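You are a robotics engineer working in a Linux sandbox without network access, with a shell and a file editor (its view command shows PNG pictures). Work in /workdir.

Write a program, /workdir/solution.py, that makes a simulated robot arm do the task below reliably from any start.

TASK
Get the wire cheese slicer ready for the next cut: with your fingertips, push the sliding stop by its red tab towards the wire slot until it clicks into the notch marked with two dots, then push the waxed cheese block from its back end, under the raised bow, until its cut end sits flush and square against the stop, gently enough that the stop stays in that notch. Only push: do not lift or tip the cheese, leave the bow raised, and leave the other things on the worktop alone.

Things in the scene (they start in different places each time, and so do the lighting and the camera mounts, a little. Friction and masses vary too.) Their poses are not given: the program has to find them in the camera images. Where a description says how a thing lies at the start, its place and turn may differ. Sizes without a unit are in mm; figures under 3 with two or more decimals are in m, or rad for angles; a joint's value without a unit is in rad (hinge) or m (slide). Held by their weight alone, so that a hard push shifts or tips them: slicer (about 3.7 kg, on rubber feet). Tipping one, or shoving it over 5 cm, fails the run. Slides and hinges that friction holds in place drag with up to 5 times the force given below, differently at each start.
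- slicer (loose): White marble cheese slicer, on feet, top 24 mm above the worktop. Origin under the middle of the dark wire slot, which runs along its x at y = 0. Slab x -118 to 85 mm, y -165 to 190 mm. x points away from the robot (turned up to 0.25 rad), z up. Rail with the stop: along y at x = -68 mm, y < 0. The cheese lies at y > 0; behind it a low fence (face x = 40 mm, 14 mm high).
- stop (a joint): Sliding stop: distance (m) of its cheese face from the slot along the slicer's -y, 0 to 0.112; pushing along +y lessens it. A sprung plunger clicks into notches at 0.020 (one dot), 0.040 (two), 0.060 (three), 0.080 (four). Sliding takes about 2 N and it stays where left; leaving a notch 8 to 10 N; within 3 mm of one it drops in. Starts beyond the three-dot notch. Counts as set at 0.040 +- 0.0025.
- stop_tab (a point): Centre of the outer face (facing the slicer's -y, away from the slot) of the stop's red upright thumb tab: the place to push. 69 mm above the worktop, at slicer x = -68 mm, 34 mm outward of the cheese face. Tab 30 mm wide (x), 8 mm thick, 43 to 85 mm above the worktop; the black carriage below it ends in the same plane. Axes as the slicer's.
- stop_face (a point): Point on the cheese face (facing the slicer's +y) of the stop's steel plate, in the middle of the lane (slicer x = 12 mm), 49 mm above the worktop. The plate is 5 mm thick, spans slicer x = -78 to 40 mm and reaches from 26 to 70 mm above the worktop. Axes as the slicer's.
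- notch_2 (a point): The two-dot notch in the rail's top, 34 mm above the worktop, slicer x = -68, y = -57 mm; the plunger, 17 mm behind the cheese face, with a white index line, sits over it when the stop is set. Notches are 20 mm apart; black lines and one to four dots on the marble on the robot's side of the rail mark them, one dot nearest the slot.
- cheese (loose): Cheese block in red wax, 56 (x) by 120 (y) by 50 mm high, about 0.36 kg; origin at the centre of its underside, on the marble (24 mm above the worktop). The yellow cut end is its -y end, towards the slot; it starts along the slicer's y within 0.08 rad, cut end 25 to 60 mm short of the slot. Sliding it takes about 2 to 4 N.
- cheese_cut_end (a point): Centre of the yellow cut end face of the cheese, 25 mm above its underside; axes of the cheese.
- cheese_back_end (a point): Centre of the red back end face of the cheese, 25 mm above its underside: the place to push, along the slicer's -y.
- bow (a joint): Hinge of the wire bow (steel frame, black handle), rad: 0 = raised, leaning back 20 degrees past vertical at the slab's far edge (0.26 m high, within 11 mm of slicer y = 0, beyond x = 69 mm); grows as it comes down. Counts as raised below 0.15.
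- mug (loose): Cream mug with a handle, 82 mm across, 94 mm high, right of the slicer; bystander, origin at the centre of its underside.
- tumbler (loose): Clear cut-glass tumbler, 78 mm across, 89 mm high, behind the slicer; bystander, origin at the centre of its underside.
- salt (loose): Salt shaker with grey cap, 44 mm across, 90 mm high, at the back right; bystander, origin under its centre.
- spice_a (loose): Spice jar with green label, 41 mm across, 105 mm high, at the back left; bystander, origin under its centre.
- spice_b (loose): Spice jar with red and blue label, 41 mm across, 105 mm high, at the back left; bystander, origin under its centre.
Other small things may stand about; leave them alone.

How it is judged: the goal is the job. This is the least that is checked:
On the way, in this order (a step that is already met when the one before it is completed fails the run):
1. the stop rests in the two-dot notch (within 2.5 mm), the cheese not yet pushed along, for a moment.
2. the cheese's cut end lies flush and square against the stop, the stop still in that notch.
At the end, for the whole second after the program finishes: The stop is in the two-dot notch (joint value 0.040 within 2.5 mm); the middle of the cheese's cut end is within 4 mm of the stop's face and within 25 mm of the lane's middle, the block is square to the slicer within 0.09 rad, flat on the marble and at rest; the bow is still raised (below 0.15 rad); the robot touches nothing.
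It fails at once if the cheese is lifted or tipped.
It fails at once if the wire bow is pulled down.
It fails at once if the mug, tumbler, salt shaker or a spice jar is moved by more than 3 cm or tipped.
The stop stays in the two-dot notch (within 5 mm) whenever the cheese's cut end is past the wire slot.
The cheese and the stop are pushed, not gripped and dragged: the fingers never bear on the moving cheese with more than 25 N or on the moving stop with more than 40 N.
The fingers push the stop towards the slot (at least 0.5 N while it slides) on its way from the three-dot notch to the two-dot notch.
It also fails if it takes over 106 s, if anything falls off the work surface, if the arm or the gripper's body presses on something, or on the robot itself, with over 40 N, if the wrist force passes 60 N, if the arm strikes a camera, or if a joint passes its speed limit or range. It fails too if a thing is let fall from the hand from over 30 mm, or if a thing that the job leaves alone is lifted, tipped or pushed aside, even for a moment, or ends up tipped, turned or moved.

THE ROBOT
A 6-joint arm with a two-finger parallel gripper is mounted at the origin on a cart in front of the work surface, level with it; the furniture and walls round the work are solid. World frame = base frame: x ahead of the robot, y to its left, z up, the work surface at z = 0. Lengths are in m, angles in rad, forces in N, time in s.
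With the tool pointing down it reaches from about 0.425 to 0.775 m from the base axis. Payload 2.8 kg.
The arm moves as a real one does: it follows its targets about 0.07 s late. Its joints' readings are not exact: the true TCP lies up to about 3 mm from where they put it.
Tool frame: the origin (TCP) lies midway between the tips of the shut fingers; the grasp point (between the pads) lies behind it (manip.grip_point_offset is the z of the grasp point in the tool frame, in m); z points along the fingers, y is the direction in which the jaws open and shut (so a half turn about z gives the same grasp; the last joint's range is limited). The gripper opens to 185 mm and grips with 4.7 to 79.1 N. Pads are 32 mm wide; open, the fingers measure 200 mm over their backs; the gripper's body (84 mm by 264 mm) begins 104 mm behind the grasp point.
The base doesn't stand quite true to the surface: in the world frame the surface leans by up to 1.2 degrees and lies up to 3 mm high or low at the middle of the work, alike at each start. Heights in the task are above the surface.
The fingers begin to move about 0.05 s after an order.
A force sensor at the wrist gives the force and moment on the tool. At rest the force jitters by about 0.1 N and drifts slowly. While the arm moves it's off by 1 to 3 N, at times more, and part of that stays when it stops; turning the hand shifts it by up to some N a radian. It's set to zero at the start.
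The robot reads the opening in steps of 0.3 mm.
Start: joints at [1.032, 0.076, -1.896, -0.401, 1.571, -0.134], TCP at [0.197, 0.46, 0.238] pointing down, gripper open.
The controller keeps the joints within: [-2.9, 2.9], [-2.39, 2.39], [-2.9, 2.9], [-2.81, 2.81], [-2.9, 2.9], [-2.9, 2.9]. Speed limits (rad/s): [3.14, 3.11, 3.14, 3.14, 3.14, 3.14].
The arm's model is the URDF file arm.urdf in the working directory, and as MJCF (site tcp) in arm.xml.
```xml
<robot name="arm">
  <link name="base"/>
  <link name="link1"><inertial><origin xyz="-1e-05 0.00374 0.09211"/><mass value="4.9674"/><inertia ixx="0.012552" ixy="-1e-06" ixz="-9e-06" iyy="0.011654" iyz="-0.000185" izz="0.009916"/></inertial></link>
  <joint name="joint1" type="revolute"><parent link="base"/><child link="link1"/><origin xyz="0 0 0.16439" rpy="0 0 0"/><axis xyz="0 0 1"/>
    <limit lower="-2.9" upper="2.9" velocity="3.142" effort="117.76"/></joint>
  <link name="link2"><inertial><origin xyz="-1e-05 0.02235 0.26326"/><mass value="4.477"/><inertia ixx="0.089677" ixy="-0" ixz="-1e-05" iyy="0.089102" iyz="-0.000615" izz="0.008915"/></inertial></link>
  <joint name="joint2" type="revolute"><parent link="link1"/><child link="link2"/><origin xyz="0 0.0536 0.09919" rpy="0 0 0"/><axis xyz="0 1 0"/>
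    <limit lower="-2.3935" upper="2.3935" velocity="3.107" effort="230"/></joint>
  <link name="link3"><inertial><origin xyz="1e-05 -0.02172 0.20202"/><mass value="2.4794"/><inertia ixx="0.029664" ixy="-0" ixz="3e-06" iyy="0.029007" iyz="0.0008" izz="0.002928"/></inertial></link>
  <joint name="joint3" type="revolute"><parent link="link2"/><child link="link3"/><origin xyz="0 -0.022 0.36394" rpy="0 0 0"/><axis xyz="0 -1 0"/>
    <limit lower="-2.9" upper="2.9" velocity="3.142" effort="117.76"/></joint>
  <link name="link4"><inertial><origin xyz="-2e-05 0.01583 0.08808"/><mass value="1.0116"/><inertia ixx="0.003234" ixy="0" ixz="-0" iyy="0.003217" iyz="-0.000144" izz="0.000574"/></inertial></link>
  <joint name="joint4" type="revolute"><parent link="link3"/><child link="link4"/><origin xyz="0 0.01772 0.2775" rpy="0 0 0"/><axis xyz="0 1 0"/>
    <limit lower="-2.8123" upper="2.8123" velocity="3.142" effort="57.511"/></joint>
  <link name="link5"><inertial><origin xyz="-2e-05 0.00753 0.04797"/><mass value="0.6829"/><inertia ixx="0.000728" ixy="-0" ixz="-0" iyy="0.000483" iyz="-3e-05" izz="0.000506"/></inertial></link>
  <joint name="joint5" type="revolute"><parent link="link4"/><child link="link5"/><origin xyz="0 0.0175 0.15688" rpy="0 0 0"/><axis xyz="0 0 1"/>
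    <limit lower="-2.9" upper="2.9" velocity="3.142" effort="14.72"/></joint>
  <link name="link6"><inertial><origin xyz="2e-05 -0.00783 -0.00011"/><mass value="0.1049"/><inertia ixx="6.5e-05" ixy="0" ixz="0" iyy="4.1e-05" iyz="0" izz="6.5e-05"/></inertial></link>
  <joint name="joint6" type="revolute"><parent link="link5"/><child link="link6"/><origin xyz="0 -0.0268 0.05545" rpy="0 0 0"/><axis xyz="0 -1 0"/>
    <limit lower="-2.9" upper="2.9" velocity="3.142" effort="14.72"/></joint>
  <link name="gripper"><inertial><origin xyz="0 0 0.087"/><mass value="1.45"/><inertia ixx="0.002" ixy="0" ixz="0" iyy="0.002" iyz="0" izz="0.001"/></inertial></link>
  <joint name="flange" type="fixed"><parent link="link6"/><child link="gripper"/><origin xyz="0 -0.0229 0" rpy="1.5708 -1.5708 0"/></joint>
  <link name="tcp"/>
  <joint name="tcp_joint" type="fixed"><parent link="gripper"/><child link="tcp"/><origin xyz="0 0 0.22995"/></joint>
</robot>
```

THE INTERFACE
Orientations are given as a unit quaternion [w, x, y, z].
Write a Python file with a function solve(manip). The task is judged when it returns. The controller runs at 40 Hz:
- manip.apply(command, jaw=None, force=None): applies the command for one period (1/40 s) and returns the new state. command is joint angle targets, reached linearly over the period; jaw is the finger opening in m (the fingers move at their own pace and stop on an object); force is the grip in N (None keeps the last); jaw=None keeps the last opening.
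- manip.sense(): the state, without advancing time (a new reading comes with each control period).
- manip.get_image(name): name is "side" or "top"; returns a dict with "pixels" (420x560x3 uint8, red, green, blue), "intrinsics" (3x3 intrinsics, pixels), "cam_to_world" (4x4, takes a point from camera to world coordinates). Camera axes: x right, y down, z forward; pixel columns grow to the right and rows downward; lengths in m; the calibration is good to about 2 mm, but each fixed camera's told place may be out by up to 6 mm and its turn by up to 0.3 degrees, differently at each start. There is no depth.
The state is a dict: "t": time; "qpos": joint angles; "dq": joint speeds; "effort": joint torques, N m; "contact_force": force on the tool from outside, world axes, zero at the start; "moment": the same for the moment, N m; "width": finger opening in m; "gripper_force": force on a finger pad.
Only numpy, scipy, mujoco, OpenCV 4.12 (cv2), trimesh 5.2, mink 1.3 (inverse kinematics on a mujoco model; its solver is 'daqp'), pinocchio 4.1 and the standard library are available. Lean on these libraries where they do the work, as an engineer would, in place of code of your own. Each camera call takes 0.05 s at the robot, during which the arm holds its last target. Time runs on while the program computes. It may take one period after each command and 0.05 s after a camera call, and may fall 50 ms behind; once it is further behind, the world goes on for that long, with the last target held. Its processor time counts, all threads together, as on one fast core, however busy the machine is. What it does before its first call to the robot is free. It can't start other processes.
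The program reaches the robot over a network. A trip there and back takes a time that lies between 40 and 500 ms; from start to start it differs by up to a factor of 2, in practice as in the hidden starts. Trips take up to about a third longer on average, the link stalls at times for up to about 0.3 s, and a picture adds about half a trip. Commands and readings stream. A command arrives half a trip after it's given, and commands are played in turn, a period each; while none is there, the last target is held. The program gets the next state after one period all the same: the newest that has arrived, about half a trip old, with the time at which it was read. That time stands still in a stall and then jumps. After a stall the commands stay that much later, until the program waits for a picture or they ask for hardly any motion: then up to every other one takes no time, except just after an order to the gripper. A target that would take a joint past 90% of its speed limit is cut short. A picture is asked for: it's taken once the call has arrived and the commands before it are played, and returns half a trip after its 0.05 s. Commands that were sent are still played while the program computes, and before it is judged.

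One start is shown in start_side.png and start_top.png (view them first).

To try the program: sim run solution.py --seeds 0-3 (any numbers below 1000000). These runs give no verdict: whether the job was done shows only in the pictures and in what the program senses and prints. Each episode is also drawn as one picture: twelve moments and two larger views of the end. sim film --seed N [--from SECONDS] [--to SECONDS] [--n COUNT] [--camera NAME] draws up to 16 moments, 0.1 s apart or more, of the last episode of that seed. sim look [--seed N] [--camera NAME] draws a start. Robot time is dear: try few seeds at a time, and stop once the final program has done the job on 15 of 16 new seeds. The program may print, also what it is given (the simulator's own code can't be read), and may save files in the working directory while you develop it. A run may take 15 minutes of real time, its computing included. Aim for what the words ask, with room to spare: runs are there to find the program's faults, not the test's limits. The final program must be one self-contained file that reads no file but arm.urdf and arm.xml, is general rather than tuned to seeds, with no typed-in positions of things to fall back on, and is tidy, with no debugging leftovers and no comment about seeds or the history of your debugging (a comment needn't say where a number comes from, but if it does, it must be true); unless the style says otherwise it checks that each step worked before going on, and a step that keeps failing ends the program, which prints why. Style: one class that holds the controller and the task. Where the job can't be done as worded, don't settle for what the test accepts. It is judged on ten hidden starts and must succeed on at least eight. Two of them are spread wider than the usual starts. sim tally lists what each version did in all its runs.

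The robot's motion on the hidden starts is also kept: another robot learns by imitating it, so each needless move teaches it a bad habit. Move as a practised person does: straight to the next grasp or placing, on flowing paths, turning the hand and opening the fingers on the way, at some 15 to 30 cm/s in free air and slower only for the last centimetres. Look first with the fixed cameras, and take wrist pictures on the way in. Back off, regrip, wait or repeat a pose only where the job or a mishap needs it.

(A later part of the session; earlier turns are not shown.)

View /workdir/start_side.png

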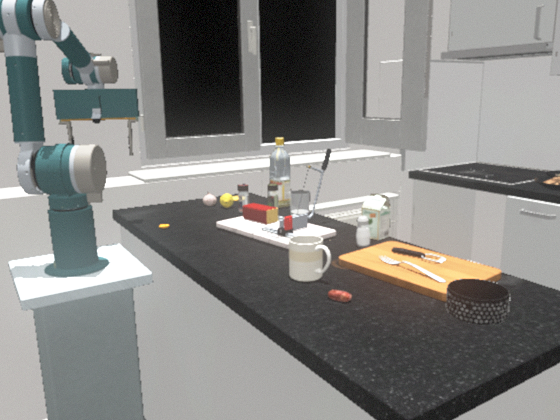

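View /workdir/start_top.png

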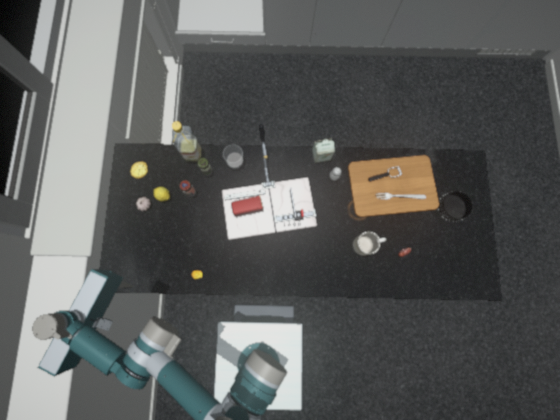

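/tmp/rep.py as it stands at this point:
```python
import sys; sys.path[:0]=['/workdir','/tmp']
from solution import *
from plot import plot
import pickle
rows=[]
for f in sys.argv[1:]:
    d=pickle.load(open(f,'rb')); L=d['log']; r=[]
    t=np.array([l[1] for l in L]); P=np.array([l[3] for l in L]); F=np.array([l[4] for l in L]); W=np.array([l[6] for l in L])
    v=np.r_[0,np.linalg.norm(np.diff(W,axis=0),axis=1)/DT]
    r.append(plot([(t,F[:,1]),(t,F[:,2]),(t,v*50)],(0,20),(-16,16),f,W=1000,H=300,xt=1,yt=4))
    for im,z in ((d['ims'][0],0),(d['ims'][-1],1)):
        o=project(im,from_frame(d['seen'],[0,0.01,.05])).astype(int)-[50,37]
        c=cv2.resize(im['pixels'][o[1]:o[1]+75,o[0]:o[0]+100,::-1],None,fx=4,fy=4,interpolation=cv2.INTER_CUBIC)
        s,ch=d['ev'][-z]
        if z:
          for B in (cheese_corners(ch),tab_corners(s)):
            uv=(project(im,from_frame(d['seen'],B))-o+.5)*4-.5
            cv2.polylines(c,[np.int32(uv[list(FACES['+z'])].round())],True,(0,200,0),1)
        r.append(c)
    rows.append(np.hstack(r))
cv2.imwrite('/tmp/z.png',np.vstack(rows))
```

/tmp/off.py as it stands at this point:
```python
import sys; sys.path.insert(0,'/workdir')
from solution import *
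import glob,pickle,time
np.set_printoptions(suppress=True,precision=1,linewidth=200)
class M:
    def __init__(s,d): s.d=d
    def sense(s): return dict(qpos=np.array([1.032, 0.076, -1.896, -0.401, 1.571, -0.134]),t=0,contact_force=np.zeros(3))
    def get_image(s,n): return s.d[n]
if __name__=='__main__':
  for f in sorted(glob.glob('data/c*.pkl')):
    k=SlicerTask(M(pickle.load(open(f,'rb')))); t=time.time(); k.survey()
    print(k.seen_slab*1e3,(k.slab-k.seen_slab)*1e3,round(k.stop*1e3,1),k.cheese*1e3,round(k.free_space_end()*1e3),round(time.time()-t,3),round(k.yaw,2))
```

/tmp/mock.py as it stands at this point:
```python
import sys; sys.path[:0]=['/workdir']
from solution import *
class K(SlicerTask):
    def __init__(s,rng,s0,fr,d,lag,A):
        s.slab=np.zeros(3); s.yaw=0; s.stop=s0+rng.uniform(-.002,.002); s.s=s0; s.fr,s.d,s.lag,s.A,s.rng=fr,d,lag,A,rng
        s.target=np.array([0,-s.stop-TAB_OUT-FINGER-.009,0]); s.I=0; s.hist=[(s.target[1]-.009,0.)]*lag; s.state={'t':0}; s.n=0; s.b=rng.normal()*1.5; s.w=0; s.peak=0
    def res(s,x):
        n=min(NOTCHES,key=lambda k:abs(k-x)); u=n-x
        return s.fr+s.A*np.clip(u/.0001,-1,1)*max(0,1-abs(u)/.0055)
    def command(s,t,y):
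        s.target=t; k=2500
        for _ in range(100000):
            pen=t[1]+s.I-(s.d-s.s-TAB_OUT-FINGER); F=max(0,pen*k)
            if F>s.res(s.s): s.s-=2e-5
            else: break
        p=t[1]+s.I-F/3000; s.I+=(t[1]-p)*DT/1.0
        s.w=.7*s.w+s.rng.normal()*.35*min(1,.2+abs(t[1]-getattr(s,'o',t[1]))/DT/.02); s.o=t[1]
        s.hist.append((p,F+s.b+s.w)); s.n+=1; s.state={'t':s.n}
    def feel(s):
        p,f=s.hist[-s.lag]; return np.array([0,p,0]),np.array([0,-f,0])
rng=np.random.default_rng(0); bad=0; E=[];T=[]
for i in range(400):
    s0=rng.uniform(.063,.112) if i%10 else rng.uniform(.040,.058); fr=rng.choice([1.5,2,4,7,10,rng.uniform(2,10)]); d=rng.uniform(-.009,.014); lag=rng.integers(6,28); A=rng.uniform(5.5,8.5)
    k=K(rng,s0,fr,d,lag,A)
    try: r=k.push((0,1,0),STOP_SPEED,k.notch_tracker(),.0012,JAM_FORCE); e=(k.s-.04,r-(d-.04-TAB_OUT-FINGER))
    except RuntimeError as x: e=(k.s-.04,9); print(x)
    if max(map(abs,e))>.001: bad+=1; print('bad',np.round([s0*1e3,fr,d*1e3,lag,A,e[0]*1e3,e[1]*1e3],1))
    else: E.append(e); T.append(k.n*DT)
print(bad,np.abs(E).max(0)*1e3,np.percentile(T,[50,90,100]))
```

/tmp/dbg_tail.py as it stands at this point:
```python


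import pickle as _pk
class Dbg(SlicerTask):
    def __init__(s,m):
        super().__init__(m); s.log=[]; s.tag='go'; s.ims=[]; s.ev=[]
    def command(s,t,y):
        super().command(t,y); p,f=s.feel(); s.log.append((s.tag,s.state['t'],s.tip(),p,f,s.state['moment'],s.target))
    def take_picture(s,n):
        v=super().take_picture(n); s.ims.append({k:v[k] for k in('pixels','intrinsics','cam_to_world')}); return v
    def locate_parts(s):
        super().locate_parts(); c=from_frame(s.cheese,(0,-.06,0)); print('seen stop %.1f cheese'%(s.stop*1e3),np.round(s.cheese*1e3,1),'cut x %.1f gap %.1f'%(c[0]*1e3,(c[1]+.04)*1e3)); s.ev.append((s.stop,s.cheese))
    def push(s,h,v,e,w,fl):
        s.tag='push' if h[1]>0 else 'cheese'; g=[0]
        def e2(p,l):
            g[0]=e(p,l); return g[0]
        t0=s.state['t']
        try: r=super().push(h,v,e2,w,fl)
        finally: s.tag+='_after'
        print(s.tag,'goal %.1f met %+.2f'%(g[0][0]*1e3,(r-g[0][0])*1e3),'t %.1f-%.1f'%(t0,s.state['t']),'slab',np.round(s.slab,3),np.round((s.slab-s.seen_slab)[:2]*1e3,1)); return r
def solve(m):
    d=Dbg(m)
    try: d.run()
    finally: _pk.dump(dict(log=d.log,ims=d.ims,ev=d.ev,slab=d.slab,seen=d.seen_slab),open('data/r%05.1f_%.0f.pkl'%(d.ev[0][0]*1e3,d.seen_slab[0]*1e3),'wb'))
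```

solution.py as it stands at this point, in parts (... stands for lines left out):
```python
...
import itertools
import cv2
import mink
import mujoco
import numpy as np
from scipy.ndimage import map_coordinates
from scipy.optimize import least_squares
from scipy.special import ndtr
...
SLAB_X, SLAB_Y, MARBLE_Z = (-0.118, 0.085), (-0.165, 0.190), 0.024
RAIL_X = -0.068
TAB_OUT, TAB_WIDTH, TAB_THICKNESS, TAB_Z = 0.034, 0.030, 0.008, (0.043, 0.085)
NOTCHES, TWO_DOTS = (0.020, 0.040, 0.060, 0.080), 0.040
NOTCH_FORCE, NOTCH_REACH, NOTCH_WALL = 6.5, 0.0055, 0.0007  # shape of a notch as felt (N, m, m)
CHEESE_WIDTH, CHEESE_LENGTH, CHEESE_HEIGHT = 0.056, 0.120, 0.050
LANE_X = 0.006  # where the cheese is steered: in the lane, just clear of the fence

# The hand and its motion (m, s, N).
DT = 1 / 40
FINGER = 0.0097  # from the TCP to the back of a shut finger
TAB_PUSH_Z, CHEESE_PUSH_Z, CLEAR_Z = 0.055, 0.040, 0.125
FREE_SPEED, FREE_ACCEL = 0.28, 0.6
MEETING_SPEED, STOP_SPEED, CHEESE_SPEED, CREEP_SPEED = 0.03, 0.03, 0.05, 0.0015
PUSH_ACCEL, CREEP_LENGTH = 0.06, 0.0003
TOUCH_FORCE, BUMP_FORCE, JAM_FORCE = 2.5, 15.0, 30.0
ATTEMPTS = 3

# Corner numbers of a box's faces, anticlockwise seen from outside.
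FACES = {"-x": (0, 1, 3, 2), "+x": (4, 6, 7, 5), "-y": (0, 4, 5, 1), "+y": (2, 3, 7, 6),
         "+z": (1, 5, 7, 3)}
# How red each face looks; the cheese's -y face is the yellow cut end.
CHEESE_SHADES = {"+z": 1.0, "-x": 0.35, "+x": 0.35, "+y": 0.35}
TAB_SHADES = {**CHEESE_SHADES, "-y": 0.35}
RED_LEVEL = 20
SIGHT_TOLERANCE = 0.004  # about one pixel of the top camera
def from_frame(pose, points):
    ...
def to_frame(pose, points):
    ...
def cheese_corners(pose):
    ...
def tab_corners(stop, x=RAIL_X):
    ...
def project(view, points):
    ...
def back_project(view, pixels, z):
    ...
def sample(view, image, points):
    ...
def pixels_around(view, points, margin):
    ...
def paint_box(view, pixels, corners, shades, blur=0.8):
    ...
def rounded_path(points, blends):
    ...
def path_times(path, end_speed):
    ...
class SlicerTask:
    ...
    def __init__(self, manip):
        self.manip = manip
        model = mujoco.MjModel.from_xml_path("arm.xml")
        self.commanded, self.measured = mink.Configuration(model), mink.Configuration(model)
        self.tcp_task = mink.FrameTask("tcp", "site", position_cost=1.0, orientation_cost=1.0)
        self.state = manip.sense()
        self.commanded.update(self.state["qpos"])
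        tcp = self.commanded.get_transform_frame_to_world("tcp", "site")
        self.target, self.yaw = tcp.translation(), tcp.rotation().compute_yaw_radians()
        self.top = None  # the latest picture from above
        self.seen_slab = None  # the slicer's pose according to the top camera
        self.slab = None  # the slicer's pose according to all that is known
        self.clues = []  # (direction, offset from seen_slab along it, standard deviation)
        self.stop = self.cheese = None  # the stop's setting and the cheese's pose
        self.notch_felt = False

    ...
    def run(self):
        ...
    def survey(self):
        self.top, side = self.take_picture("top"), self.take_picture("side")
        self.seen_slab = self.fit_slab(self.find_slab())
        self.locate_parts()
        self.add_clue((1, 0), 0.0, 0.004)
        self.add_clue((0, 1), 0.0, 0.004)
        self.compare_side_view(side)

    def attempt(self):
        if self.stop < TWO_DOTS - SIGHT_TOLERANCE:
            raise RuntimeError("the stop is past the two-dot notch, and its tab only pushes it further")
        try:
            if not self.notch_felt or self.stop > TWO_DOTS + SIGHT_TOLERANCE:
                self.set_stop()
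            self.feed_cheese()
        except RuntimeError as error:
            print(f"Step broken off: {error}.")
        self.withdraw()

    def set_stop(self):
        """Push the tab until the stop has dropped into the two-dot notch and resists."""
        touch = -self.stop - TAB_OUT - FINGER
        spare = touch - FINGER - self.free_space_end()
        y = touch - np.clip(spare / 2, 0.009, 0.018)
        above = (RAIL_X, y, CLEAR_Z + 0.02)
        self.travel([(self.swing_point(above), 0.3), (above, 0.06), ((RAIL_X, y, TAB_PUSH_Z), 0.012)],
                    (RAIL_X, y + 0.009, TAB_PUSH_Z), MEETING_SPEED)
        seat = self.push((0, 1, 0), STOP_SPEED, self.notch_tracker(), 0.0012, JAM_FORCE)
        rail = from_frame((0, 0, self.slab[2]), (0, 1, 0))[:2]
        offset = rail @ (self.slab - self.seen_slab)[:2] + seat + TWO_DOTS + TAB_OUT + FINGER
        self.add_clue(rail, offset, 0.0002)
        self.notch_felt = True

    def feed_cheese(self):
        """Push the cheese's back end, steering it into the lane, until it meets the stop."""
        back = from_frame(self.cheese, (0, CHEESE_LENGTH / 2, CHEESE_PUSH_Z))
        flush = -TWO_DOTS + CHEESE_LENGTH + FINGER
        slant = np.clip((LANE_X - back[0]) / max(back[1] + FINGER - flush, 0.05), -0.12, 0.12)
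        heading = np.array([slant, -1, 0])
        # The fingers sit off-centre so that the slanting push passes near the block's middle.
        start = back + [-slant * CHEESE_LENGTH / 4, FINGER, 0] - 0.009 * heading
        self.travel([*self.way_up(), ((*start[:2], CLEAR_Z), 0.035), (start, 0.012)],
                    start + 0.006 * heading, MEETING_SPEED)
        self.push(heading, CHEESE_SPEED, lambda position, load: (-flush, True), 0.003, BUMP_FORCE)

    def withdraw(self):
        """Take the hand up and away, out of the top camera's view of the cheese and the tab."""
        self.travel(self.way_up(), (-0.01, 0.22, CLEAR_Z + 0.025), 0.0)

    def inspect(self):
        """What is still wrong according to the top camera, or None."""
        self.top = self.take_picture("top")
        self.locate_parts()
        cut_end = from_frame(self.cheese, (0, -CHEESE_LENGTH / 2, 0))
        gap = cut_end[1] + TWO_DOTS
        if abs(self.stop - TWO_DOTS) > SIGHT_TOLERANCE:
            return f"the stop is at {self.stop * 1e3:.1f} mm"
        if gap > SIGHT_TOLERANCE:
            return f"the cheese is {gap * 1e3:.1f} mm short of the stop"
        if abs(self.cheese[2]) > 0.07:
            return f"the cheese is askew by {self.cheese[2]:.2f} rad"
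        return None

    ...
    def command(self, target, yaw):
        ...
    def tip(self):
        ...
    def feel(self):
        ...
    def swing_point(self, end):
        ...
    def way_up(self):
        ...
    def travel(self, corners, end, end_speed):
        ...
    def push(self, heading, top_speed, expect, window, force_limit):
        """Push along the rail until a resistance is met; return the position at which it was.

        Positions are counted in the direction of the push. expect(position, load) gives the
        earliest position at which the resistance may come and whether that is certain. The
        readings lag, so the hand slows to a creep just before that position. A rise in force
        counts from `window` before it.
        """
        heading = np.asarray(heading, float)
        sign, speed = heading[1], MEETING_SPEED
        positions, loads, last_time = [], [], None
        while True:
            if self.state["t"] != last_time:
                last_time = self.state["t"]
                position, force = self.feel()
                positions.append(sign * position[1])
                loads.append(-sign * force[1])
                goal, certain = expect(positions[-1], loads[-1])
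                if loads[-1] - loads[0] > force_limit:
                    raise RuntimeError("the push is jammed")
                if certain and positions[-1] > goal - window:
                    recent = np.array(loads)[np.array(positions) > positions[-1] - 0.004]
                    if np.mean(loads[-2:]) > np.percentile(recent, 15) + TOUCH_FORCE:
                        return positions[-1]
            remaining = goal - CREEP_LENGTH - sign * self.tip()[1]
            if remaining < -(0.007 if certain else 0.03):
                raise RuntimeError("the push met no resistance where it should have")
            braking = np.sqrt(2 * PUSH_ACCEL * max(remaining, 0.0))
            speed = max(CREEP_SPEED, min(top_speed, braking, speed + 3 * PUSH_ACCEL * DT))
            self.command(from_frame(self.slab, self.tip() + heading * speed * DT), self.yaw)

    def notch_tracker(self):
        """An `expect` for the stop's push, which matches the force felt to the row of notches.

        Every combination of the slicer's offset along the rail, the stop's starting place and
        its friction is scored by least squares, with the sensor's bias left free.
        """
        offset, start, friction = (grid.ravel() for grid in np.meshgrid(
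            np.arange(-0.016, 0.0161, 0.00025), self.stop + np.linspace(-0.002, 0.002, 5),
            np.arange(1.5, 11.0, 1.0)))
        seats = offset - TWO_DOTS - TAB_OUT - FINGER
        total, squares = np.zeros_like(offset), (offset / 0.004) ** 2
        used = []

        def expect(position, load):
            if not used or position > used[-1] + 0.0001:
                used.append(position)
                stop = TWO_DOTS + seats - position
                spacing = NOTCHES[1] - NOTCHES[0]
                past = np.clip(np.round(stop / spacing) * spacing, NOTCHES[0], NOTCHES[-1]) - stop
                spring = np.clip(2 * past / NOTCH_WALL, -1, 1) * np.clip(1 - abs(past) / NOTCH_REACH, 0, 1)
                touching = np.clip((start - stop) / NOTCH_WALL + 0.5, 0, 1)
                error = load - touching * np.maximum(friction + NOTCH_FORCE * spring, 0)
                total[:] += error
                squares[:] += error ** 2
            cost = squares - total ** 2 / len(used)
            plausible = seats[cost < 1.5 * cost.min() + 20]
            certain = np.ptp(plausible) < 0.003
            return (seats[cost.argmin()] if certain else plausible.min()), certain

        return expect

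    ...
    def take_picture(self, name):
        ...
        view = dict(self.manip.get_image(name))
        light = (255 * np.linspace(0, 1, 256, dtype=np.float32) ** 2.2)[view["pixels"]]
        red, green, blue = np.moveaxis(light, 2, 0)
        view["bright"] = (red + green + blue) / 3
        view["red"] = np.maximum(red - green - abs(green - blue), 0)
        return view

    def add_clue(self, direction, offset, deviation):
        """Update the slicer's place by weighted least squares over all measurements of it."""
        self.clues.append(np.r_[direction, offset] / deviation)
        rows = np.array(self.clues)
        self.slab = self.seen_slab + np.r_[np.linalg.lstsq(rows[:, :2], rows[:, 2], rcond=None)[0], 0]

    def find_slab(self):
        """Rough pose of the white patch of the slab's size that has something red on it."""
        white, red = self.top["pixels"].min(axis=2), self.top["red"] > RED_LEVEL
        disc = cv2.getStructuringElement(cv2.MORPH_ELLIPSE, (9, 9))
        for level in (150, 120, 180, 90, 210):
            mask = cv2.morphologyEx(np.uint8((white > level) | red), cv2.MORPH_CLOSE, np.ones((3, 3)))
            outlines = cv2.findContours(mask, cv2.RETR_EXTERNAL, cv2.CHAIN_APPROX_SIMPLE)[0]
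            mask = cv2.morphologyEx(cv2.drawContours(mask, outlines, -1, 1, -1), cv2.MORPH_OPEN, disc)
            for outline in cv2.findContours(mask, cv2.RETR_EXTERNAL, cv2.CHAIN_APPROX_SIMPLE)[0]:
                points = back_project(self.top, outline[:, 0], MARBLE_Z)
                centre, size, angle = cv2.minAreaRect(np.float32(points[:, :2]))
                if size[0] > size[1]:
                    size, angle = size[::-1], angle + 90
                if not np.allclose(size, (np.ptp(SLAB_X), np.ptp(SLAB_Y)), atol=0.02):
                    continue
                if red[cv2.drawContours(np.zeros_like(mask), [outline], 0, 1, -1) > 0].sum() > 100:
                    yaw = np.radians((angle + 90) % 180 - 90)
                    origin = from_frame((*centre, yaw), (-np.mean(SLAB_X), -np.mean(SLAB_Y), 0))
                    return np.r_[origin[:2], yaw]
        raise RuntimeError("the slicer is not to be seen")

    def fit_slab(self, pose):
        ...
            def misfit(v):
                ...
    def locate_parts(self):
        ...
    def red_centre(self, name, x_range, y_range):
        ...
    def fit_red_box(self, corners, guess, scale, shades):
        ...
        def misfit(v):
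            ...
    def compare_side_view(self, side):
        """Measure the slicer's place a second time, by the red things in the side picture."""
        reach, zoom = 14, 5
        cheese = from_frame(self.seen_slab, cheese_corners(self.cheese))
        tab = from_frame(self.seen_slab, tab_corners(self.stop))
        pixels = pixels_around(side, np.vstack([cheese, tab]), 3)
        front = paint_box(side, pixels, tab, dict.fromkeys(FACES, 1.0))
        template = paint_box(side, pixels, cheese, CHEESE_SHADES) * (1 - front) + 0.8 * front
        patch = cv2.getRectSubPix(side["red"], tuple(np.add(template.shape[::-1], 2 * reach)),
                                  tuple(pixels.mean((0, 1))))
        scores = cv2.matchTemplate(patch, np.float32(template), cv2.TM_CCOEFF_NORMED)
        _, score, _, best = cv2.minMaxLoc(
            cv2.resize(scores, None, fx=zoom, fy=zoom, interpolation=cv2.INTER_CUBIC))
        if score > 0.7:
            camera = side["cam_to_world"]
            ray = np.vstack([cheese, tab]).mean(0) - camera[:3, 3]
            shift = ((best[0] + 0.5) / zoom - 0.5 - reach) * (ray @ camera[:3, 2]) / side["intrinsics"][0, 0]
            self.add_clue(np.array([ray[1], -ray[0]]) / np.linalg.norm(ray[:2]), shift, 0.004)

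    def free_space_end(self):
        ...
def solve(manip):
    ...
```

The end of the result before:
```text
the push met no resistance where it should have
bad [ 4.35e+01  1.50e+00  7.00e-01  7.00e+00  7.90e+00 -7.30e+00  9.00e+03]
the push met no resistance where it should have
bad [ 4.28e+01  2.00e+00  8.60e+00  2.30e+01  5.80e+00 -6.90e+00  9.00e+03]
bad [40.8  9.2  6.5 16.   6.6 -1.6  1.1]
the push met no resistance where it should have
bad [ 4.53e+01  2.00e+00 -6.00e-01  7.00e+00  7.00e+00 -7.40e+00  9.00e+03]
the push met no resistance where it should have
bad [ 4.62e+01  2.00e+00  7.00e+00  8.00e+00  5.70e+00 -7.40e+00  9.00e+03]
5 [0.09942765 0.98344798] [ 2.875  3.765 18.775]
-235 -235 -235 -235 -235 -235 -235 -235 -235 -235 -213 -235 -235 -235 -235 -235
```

```bash
cd /workdir; python - <<'E'
s=open('solution.py').read()
s=s.replace("""        offset, start, friction = (grid""","""        doubt = 0.001 if self.notch_felt else 0.016
        offset, start, friction = (grid""").replace("np.arange(-0.016, 0.0161, 0.00025)","np.arange(-doubt, doubt, 0.00025)")
open('solution.py','w').write(s)
m=open('/tmp/mock.py').read().replace("k=K(rng,s0,fr,d,lag,A)","felt=i%10==0; d=rng.uniform(-.0005,.0005) if felt else d; k=K(rng,s0,fr,d,lag,A); k.notch_felt=felt")
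open('/tmp/mock.py','w').write(m)
E
python /tmp/mock.py; rm data/r*.pkl; cat solution.py /tmp/dbg_tail.py > dbg.py; sim run dbg.py --seeds 7-12 | grep -v drawn; python /tmp/rep.py data/r*.pkl
```

View /tmp/z.png

```text
bad [44.7  8.9  0.4 13.   5.9  0.5 -1.7]
bad [41.5 10.   0.3 24.   7.3  0.4 -1.3]
bad [41.9  7.  -0.  27.   5.9  0.1 -1.2]
3 [0.09575775 0.59642213] [2.775 3.4   4.125]
seed 7: ran (15.86 s)
  peaks (forces smoothed over 0.04 s; joint_speed as a share of its limit): {'wrist_N': 12.56, 'joint_speed': 0.27}
  printed:
    seen stop 101.4 cheese [ -2.6 114.9  57.6] cut x 0.9 gap 95.0
    push_after goal -84.2 met -0.03 t 3.9-6.8 slab [ 0.595  0.09  -0.135] [-3.6  1.9]
    cheese_after goal -89.7 met +0.44 t 9.2-12.6 slab [ 0.595  0.09  -0.135] [-3.7  1.4]
    seen stop 40.6 cheese [ 6.2 19.2 10.9] cut x 6.9 gap -0.8
    Done: the cheese rests against the stop in the two-dot notch.
seed 8: ran (16.21 s)
  peaks (forces smoothed over 0.04 s; joint_speed as a share of its limit): {'wrist_N': 14.49, 'joint_speed': 0.29}
  printed:
    seen stop 71.4 cheese [  2.1  97.6 -17.2] cut x 1.1 gap 77.6
    push_after goal -77.2 met -0.07 t 3.8-7.6 slab [0.534 0.088 0.143] [ 2. -1.]
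    cheese_after goal -89.7 met +0.40 t 10.0-12.9 slab [0.535 0.095 0.143] [2.9 5.6]
    seen stop 37.9 cheese [ 6.1 19.9  9. ] cut x 6.6 gap -0.1
    Done: the cheese rests against the stop in the two-dot notch.
seed 9: ran (22.12 s)
  peaks (forces smoothed over 0.04 s; joint_speed as a share of its limit): {'wrist_N': 16.96, 'joint_speed': 0.29}
  printed:
    seen stop 67.7 cheese [  1.1 116.8  70.6] cut x 5.4 gap 96.9
    push_after goal -80.2 met +0.68 t 4.4-13.0 slab [ 0.509 -0.131  0.136] [-5.4  3. ]
    cheese_after goal -89.7 met +0.84 t 15.4-18.9 slab [ 0.509 -0.127  0.136] [-4.7  7.3]
    seen stop 30.7 cheese [ 7.8 28.3  0.2] cut x 7.8 gap 8.3
    Not ready yet: the stop is at 30.7 mm.
    Giving up: the stop is past the two-dot notch, and its tab only pushes it further.
seed 10: ran (16.43 s)
  peaks (forces smoothed over 0.04 s; joint_speed as a share of its limit): {'wrist_N': 14.77, 'joint_speed': 0.29}
  printed:
    seen stop 84.9 cheese [-1.1 89.  64.8] cut x 2.8 gap 69.1
    push_after goal -80.7 met -0.14 t 4.5-7.8 slab [ 0.5   -0.123 -0.177] [-1.5  0.8]
    cheese_after goal -89.7 met +0.63 t 10.1-13.1 slab [ 0.501 -0.12  -0.177] [-0.5  3.6]
    seen stop 34.7 cheese [ 4.6 23.9 -1.6] cut x 4.6 gap 3.9
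    Not ready yet: the stop is at 34.7 mm.
    Giving up: the stop is past the two-dot notch, and its tab only pushes it further.
seed 11: ran (18.55 s)
  peaks (forces smoothed over 0.04 s; joint_speed as a share of its limit): {'wrist_N': 14.42, 'joint_speed': 0.3}
  printed:
    seen stop 107.0 cheese [ -2.9 117.3 -59.2] cut x -6.5 gap 97.4
    push_after goal -78.4 met +0.07 t 4.5-9.1 slab [ 0.506 -0.096 -0.235] [ 2.1 -1.1]
    cheese_after goal -89.7 met +0.40 t 11.6-15.0 slab [ 0.508 -0.091 -0.235] [4.  3.9]
    seen stop 38.2 cheese [ 6.1 21.9 16.3] cut x 7.0 gap 1.9
    Done: the cheese rests against the stop in the two-dot notch.
seed 12: ran (16.42 s)
  peaks (forces smoothed over 0.04 s; joint_speed as a share of its limit): {'wrist_N': 12.88, 'joint_speed': 0.23}
  printed:
    seen stop 105.4 cheese [ -2.   92.1 -67.7] cut x -6.0 gap 72.2
    push_after goal -87.4 met -0.04 t 4.6-7.9 slab [ 0.597 -0.075 -0.165] [-2.9  1.7]
    cheese_after goal -89.7 met -0.10 t 10.2-12.9 slab [ 0.596 -0.079 -0.165] [-4.2 -1.9]
    seen stop 40.2 cheese [ 4.6 19.6  2.3] cut x 4.7 gap -0.4
    Done: the cheese rests against the stop in the two-dot notch.
6 run
```

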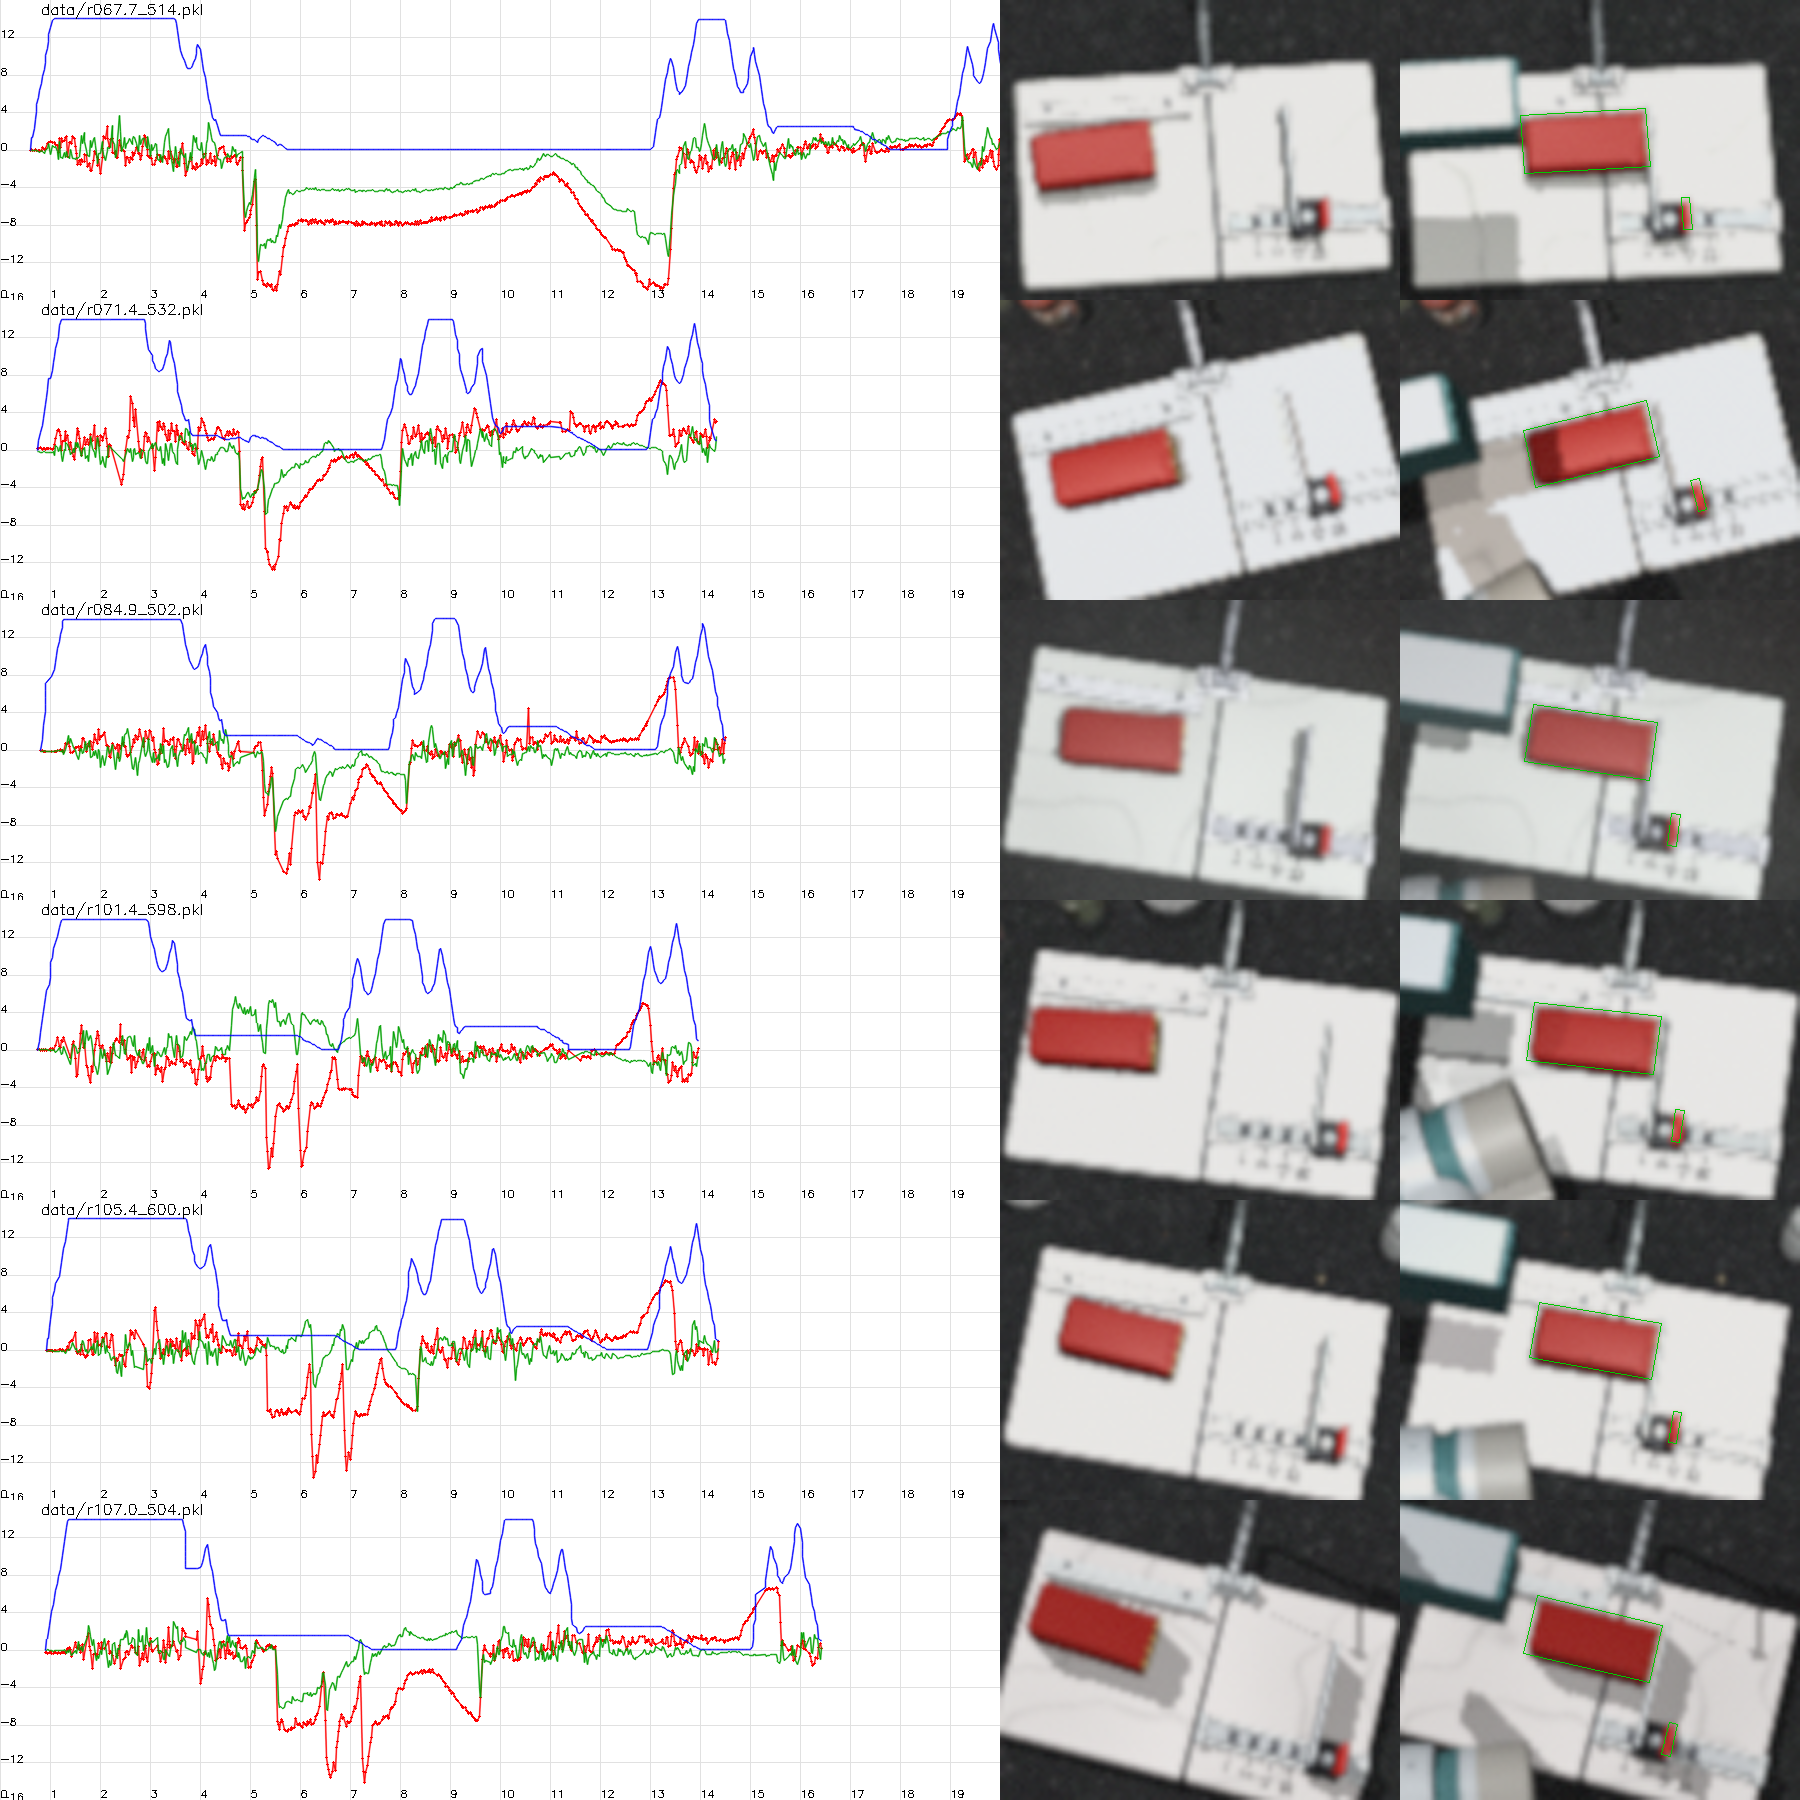

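```bash
cd /workdir; cat > /tmp/fin.py <<'E'
import sys; sys.path[:0]=['/workdir','/tmp']
from off import *
for f in sorted(glob.glob('data/r*.pkl')):
    d=pickle.load(open(f,'rb')); k=SlicerTask(M({'top':d['ims'][-1]})); k.top=k.take_picture('top'); k.seen_slab=k.fit_slab(d['seen']); k.locate_parts(); a=np.r_[k.stop,k.cheese]*1e3
    L=[l for l in d['log'] if l[0]=='cheese']; _,i=np.unique([l[1] for l in L],return_index=True); p=np.array([-L[j][3][1] for j in i]); F=np.array([L[j][4][1] for j in i])
    st=[F[j-1:j+1].mean()-np.percentile(F[:j+1][p[:j+1]>p[j]-.004],15) for j in range(2,len(p)) if -.0927<p[j]<p[-1]-.0006]
    S=np.array([l[4] for l in d['log'] if l[0]=='push']); j=S[:,1].argmin()
    A=[l[4][1] for l in d['log'] if l[0].startswith('cheese')]
    print(f,'slab moved',(k.seen_slab-d['seen'])*1e3,'stop,cheese',a,'false-trigger stat %.1f'%max(st),'F at peak',S[j],'cheese peak %.1f'%(max(A[len(L):])-np.median(F[-60:-25])))
E
python /tmp/fin.py
```

```text
data/r067.7_514.pkl slab moved [ -1.1   7.3 -14. ] stop,cheese [39.   7.5 21.  14. ] false-trigger stat 0.4 F at peak [ -2.  -14.9  -9.9] cheese peak 3.7
data/r071.4_532.pkl slab moved [-0.3  1.4 -5.2] stop,cheese [39.7  6.1 18.6 14.1] false-trigger stat 0.4 F at peak [ -1.1 -12.7  -3.6] cheese peak 4.8
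data/r084.9_502.pkl slab moved [ 0.9  4.6 -9.1] stop,cheese [40.   4.3 19.2  7.4] false-trigger stat 0.5 F at peak [ -1.3 -13.8  -5.3] cheese peak 6.7
data/r101.4_598.pkl slab moved [ 0.  -0.5 -0.7] stop,cheese [40.2  6.2 19.6 11.5] false-trigger stat 0.8 F at peak [ -5.4 -12.7   4.8] cheese peak 5.2
data/r105.4_600.pkl slab moved [ 0.  -0.2 -1. ] stop,cheese [40.1  4.6 19.8  3.3] false-trigger stat 0.4 F at peak [  1.5 -13.6  -3.6] cheese peak 6.0
data/r107.0_504.pkl slab moved [ 0.4  1.1 -5.5] stop,cheese [39.8  5.8 20.7 21.8] false-trigger stat 0.2 F at peak [ -1.5 -14.1  -2.6] cheese peak 5.4
```

```bash
cd /workdir; python - <<'E'
s=open('solution.py').read()
def rep(a,b):
    global s
    assert s.count(a)==1,a
    s=s.replace(a,b)
a=s.index("TAB_PUSH_Z, CHEESE_PUSH_Z"); b=s.index("ATTEMPTS = 3")
s=s[:a]+'''TAB_HIGH_Z, TAB_LOW_Z, CHEESE_PUSH_Z, CLEAR_Z = 0.069, 0.045, 0.040, 0.125
FREE_SPEED, FREE_ACCEL, BUMP_FORCE = 0.28, 0.6, 15.0
MEETING_SPEED, PUSH_ACCEL, CREEP_LENGTH = 0.03, 0.06, 0.0003
STOP_PUSH = dict(sign=1, top_speed=0.03, creep=0.0015, window=0.0012, rise=2.5, jam=30.0)
CHEESE_PUSH = dict(sign=-1, top_speed=0.05, creep=0.0011, window=0.003, rise=1.5, jam=15.0)
'''+s[b:]
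rep("        self.clues = []  # (direction, offset from seen_slab along it, standard deviation)\n        self.stop = self.cheese = None  # the stop's setting and the cheese's pose\n        self.notch_felt = False\n",
    "        self.clues = {}  # weighted measurements of the slicer's place, by their source\n        self.stop = self.cheese = None  # the stop's setting and the cheese's pose\n")
rep("""        self.add_clue((1, 0), 0.0, 0.004)
        self.add_clue((0, 1), 0.0, 0.004)
""","""        self.add_clue("top x", (1, 0), self.seen_slab, 0.0, 0.004)
        self.add_clue("top y", (0, 1), self.seen_slab, 0.0, 0.004)
""")
rep("if not self.notch_felt or","if \"notch\" not in self.clues or")
rep("0.001 if self.notch_felt else","0.001 if \"notch\" in self.clues else")
a=s.index("    def set_stop"); b=s.index("    def withdraw")
s=s[:a]+'''    def set_stop(self):
        """Push the tab until the stop has dropped into the two-dot notch and resists."""
        seat = -TWO_DOTS - TAB_OUT - FINGER

        def course(y):
            # Wiping down the tab while it passes the notches presses the slicer onto its feet.
            return RAIL_X, y, np.interp(y - seat, (-0.050, -0.006), (TAB_HIGH_Z, TAB_LOW_Z))

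        touch = -self.stop - TAB_OUT - FINGER
        spare = touch - FINGER - self.free_space_end()
        behind = touch - np.clip(spare / 2, 0.009, 0.018)
        above = (RAIL_X, behind, CLEAR_Z + 0.03)
        self.travel([(self.swing_point(above), 0.3), (above, 0.06), (course(behind), 0.012)],
                    course(behind + 0.009), MEETING_SPEED)
        felt = self.push(course, self.notch_tracker(), **STOP_PUSH)
        self.add_clue("notch", (-np.sin(self.slab[2]), np.cos(self.slab[2])), self.slab, felt - seat, 0.0002)

    def feed_cheese(self):
        """Push the cheese's back end, steering it into the lane, until it meets the stop."""
        back_x, back_y, _ = from_frame(self.cheese, (0, CHEESE_LENGTH / 2, 0))
        touch, flush = back_y + FINGER, -TWO_DOTS + CHEESE_LENGTH + FINGER
        slant = np.clip((LANE_X - back_x) / max(touch - flush, 0.05), -0.12, 0.12)

        def course(y):
            # The fingers sit off-centre so that the slanting push passes near the block's middle.
            return back_x + slant * (touch - y - CHEESE_LENGTH / 4), y, CHEESE_PUSH_Z

        behind = course(touch + 0.009)
        self.travel([*self.way_up(), ((*behind[:2], CLEAR_Z), 0.035), (behind, 0.012)],
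                    course(touch + 0.003), MEETING_SPEED)
        self.push(course, lambda position, load: (-flush, True), **CHEESE_PUSH)

'''+s[b:]
rep("""        self.top = self.take_picture("top")
        self.locate_parts()""","""        self.top = self.take_picture("top")
        self.seen_slab = self.fit_slab(self.seen_slab)
        self.locate_parts()""")
a=s.index("    def push("); b=s.index("        positions, loads, last_time")
s=s[:a]+'''    def push(self, course, expect, sign, top_speed, creep, window, rise, jam):
        """Push along course(y) until a resistance is met; return the position at which it was.

        A position is sign * y. expect(position, load) gives the earliest position at which the
        resistance may come and whether that is certain. The readings lag, so the hand slows to
        a creep just before it. From `window` before it, a `rise` in the load ends the push.
        """
        speed = MEETING_SPEED
'''+s[b:]
rep("> force_limit:","> jam:"); rep("+ TOUCH_FORCE:","+ rise:"); rep("max(CREEP_SPEED,","max(creep,")
rep("from_frame(self.slab, self.tip() + heading * speed * DT)","from_frame(self.slab, course(self.tip()[1] + sign * speed * DT))")
a=s.index("    def add_clue"); b=s.index("    def find_slab")
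s=s[:a]+'''    def add_clue(self, source, direction, pose, offset, deviation):
        """Note that the slicer lies `offset` from `pose` along a direction; refit its place."""
        self.clues[source] = np.r_[direction, np.dot(direction, pose[:2]) + offset] / deviation
        rows = np.array(list(self.clues.values()))
        self.slab = np.r_[np.linalg.lstsq(rows[:, :2], rows[:, 2], rcond=None)[0], self.seen_slab[2]]

'''+s[b:]
rep("self.add_clue(np.array([ray[1], -ray[0]]) / np.linalg.norm(ray[:2]), shift, 0.004)","rightward = np.array([ray[1], -ray[0]]) / np.linalg.norm(ray[:2])\n            self.add_clue(\"side\", rightward, self.seen_slab, shift, 0.004)")
open('solution.py','w').write(s)
t=open('/tmp/dbg_tail.py').read().replace("def push(s,h,v,e,w,fl)","def push(s,c,e,**k)").replace("h,v,e2,w,fl","c,e2,**k").replace("h[1]>0","k['sign']>0")
t=t.replace("s.ev.append((s.stop,s.cheese))","s.ev.append((s.stop,s.cheese)); s.first=getattr(s,'first',s.seen_slab); print('slab moved',np.round((s.seen_slab-s.first)*1e3,1))")
open('/tmp/dbg_tail.py','w').write(t)
E
python /tmp/off.py | head -3;  rm data/r*.pkl; cat solution.py /tmp/dbg_tail.py > dbg.py; sim run dbg.py --seeds 8-11 | grep -v drawn; python /tmp/rep.py data/r*.pkl; python /tmp/fin.py
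```

View /tmp/z.png

```text
[ 564.8   60.5 -246.2] [-2.   1.1  0. ] 90.8 [  1.5 116.7  41. ] -235 0.097 1.17
[ 577.6  -50.8 -206.3] [-2.7  1.5  0. ] 80.2 [ -0.5 110.3 -60.7] -235 0.071 1.17
[556.8 -89.7  42.8] [-0.3  0.2  0. ] 97.8 [ -4.5  99.6 -55.9] -235 0.073 1.17
seed 8: ran (14.78 s)
  peaks (forces smoothed over 0.04 s; joint_speed as a share of its limit): {'wrist_N': 18.92, 'joint_speed': 0.29}
  printed:
    seen stop 71.4 cheese [  2.1  97.6 -17.2] cut x 1.1 gap 77.6
    slab moved [0. 0. 0.]
    push_after goal -79.4 met -0.25 t 3.8-6.4 slab [0.534 0.088 0.143] [ 2. -1.]
    cheese_after goal -89.7 met -0.33 t 8.8-11.5 slab [0.535 0.092 0.143] [2.6 3.1]
    seen stop 39.9 cheese [ 5.9 18.5 12.2] cut x 6.6 gap -1.5
    slab moved [ 0.1 -0.2 -0.6]
    Done: the cheese rests against the stop in the two-dot notch.
seed 9: ran (14.85 s)
  peaks (forces smoothed over 0.04 s; joint_speed as a share of its limit): {'wrist_N': 20.97, 'joint_speed': 0.29}
  printed:
    seen stop 67.7 cheese [  1.1 116.8  70.6] cut x 5.4 gap 96.9
    slab moved [0. 0. 0.]
    push_after goal -88.4 met -0.43 t 4.4-6.5 slab [ 0.509 -0.131  0.136] [-5.4  3. ]
    cheese_after goal -89.7 met -0.37 t 8.9-11.6 slab [ 0.508 -0.136  0.136] [-6.2 -2.3]
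    seen stop 39.1 cheese [ 5.8 20.   2.5] cut x 5.9 gap 0.0
    slab moved [ 0.  -0.2  0.6]
    Done: the cheese rests against the stop in the two-dot notch.
seed 10: ran (15.27 s)
  peaks (forces smoothed over 0.04 s; joint_speed as a share of its limit): {'wrist_N': 18.67, 'joint_speed': 0.3}
  printed:
    seen stop 84.9 cheese [-1.1 89.  64.8] cut x 2.8 gap 69.1
    slab moved [0. 0. 0.]
    push_after goal -85.9 met -0.65 t 4.5-6.9 slab [ 0.5   -0.123 -0.177] [-1.5  0.8]
    cheese_after goal -89.7 met -0.29 t 9.3-11.8 slab [ 0.499 -0.126 -0.177] [-2.5 -1.9]
    seen stop 40.1 cheese [ 3.6 19.2  0.9] cut x 3.7 gap -0.8
    slab moved [-0.  -0.   0.2]
    Done: the cheese rests against the stop in the two-dot notch.
seed 11: ran (17.23 s)
  peaks (forces smoothed over 0.04 s; joint_speed as a share of its limit): {'wrist_N': 19.13, 'joint_speed': 0.31}
  printed:
    seen stop 107.0 cheese [ -2.9 117.3 -59.2] cut x -6.5 gap 97.4
    slab moved [0. 0. 0.]
    push_after goal -79.7 met -0.63 t 4.5-8.1 slab [ 0.506 -0.096 -0.235] [ 2.1 -1.1]
    cheese_after goal -89.7 met -0.21 t 10.6-13.7 slab [ 0.507 -0.093 -0.235] [3.3 2. ]
    seen stop 39.7 cheese [ 5.6 20.6 18.1] cut x 6.6 gap 0.6
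    slab moved [ 0.2 -0.1 -2. ]
    Done: the cheese rests against the stop in the two-dot notch.
4 run
data/r067.7_514.pkl slab moved [-0. -0.  0.] stop,cheese [39.1  5.8 20.   2.5] false-trigger stat 0.2 F at peak [ -6.7 -15.2  15.3] cheese peak 2.0
data/r071.4_532.pkl slab moved [ 0. -0. -0.] stop,cheese [39.9  5.9 18.5 12.2] false-trigger stat 0.2 F at peak [ -5.6 -13.   13.3] cheese peak 5.2
data/r084.9_502.pkl slab moved [-0. -0.  0.] stop,cheese [40.1  3.6 19.2  0.9] false-trigger stat 0.1 F at peak [ -4.8 -14.1  13.1] cheese peak 5.7
data/r107.0_504.pkl slab moved [-0.  0. -0.] stop,cheese [39.7  5.6 20.6 18.1] false-trigger stat 0.2 F at peak [ -5.5 -14.1  14.2] cheese peak 5.4
```

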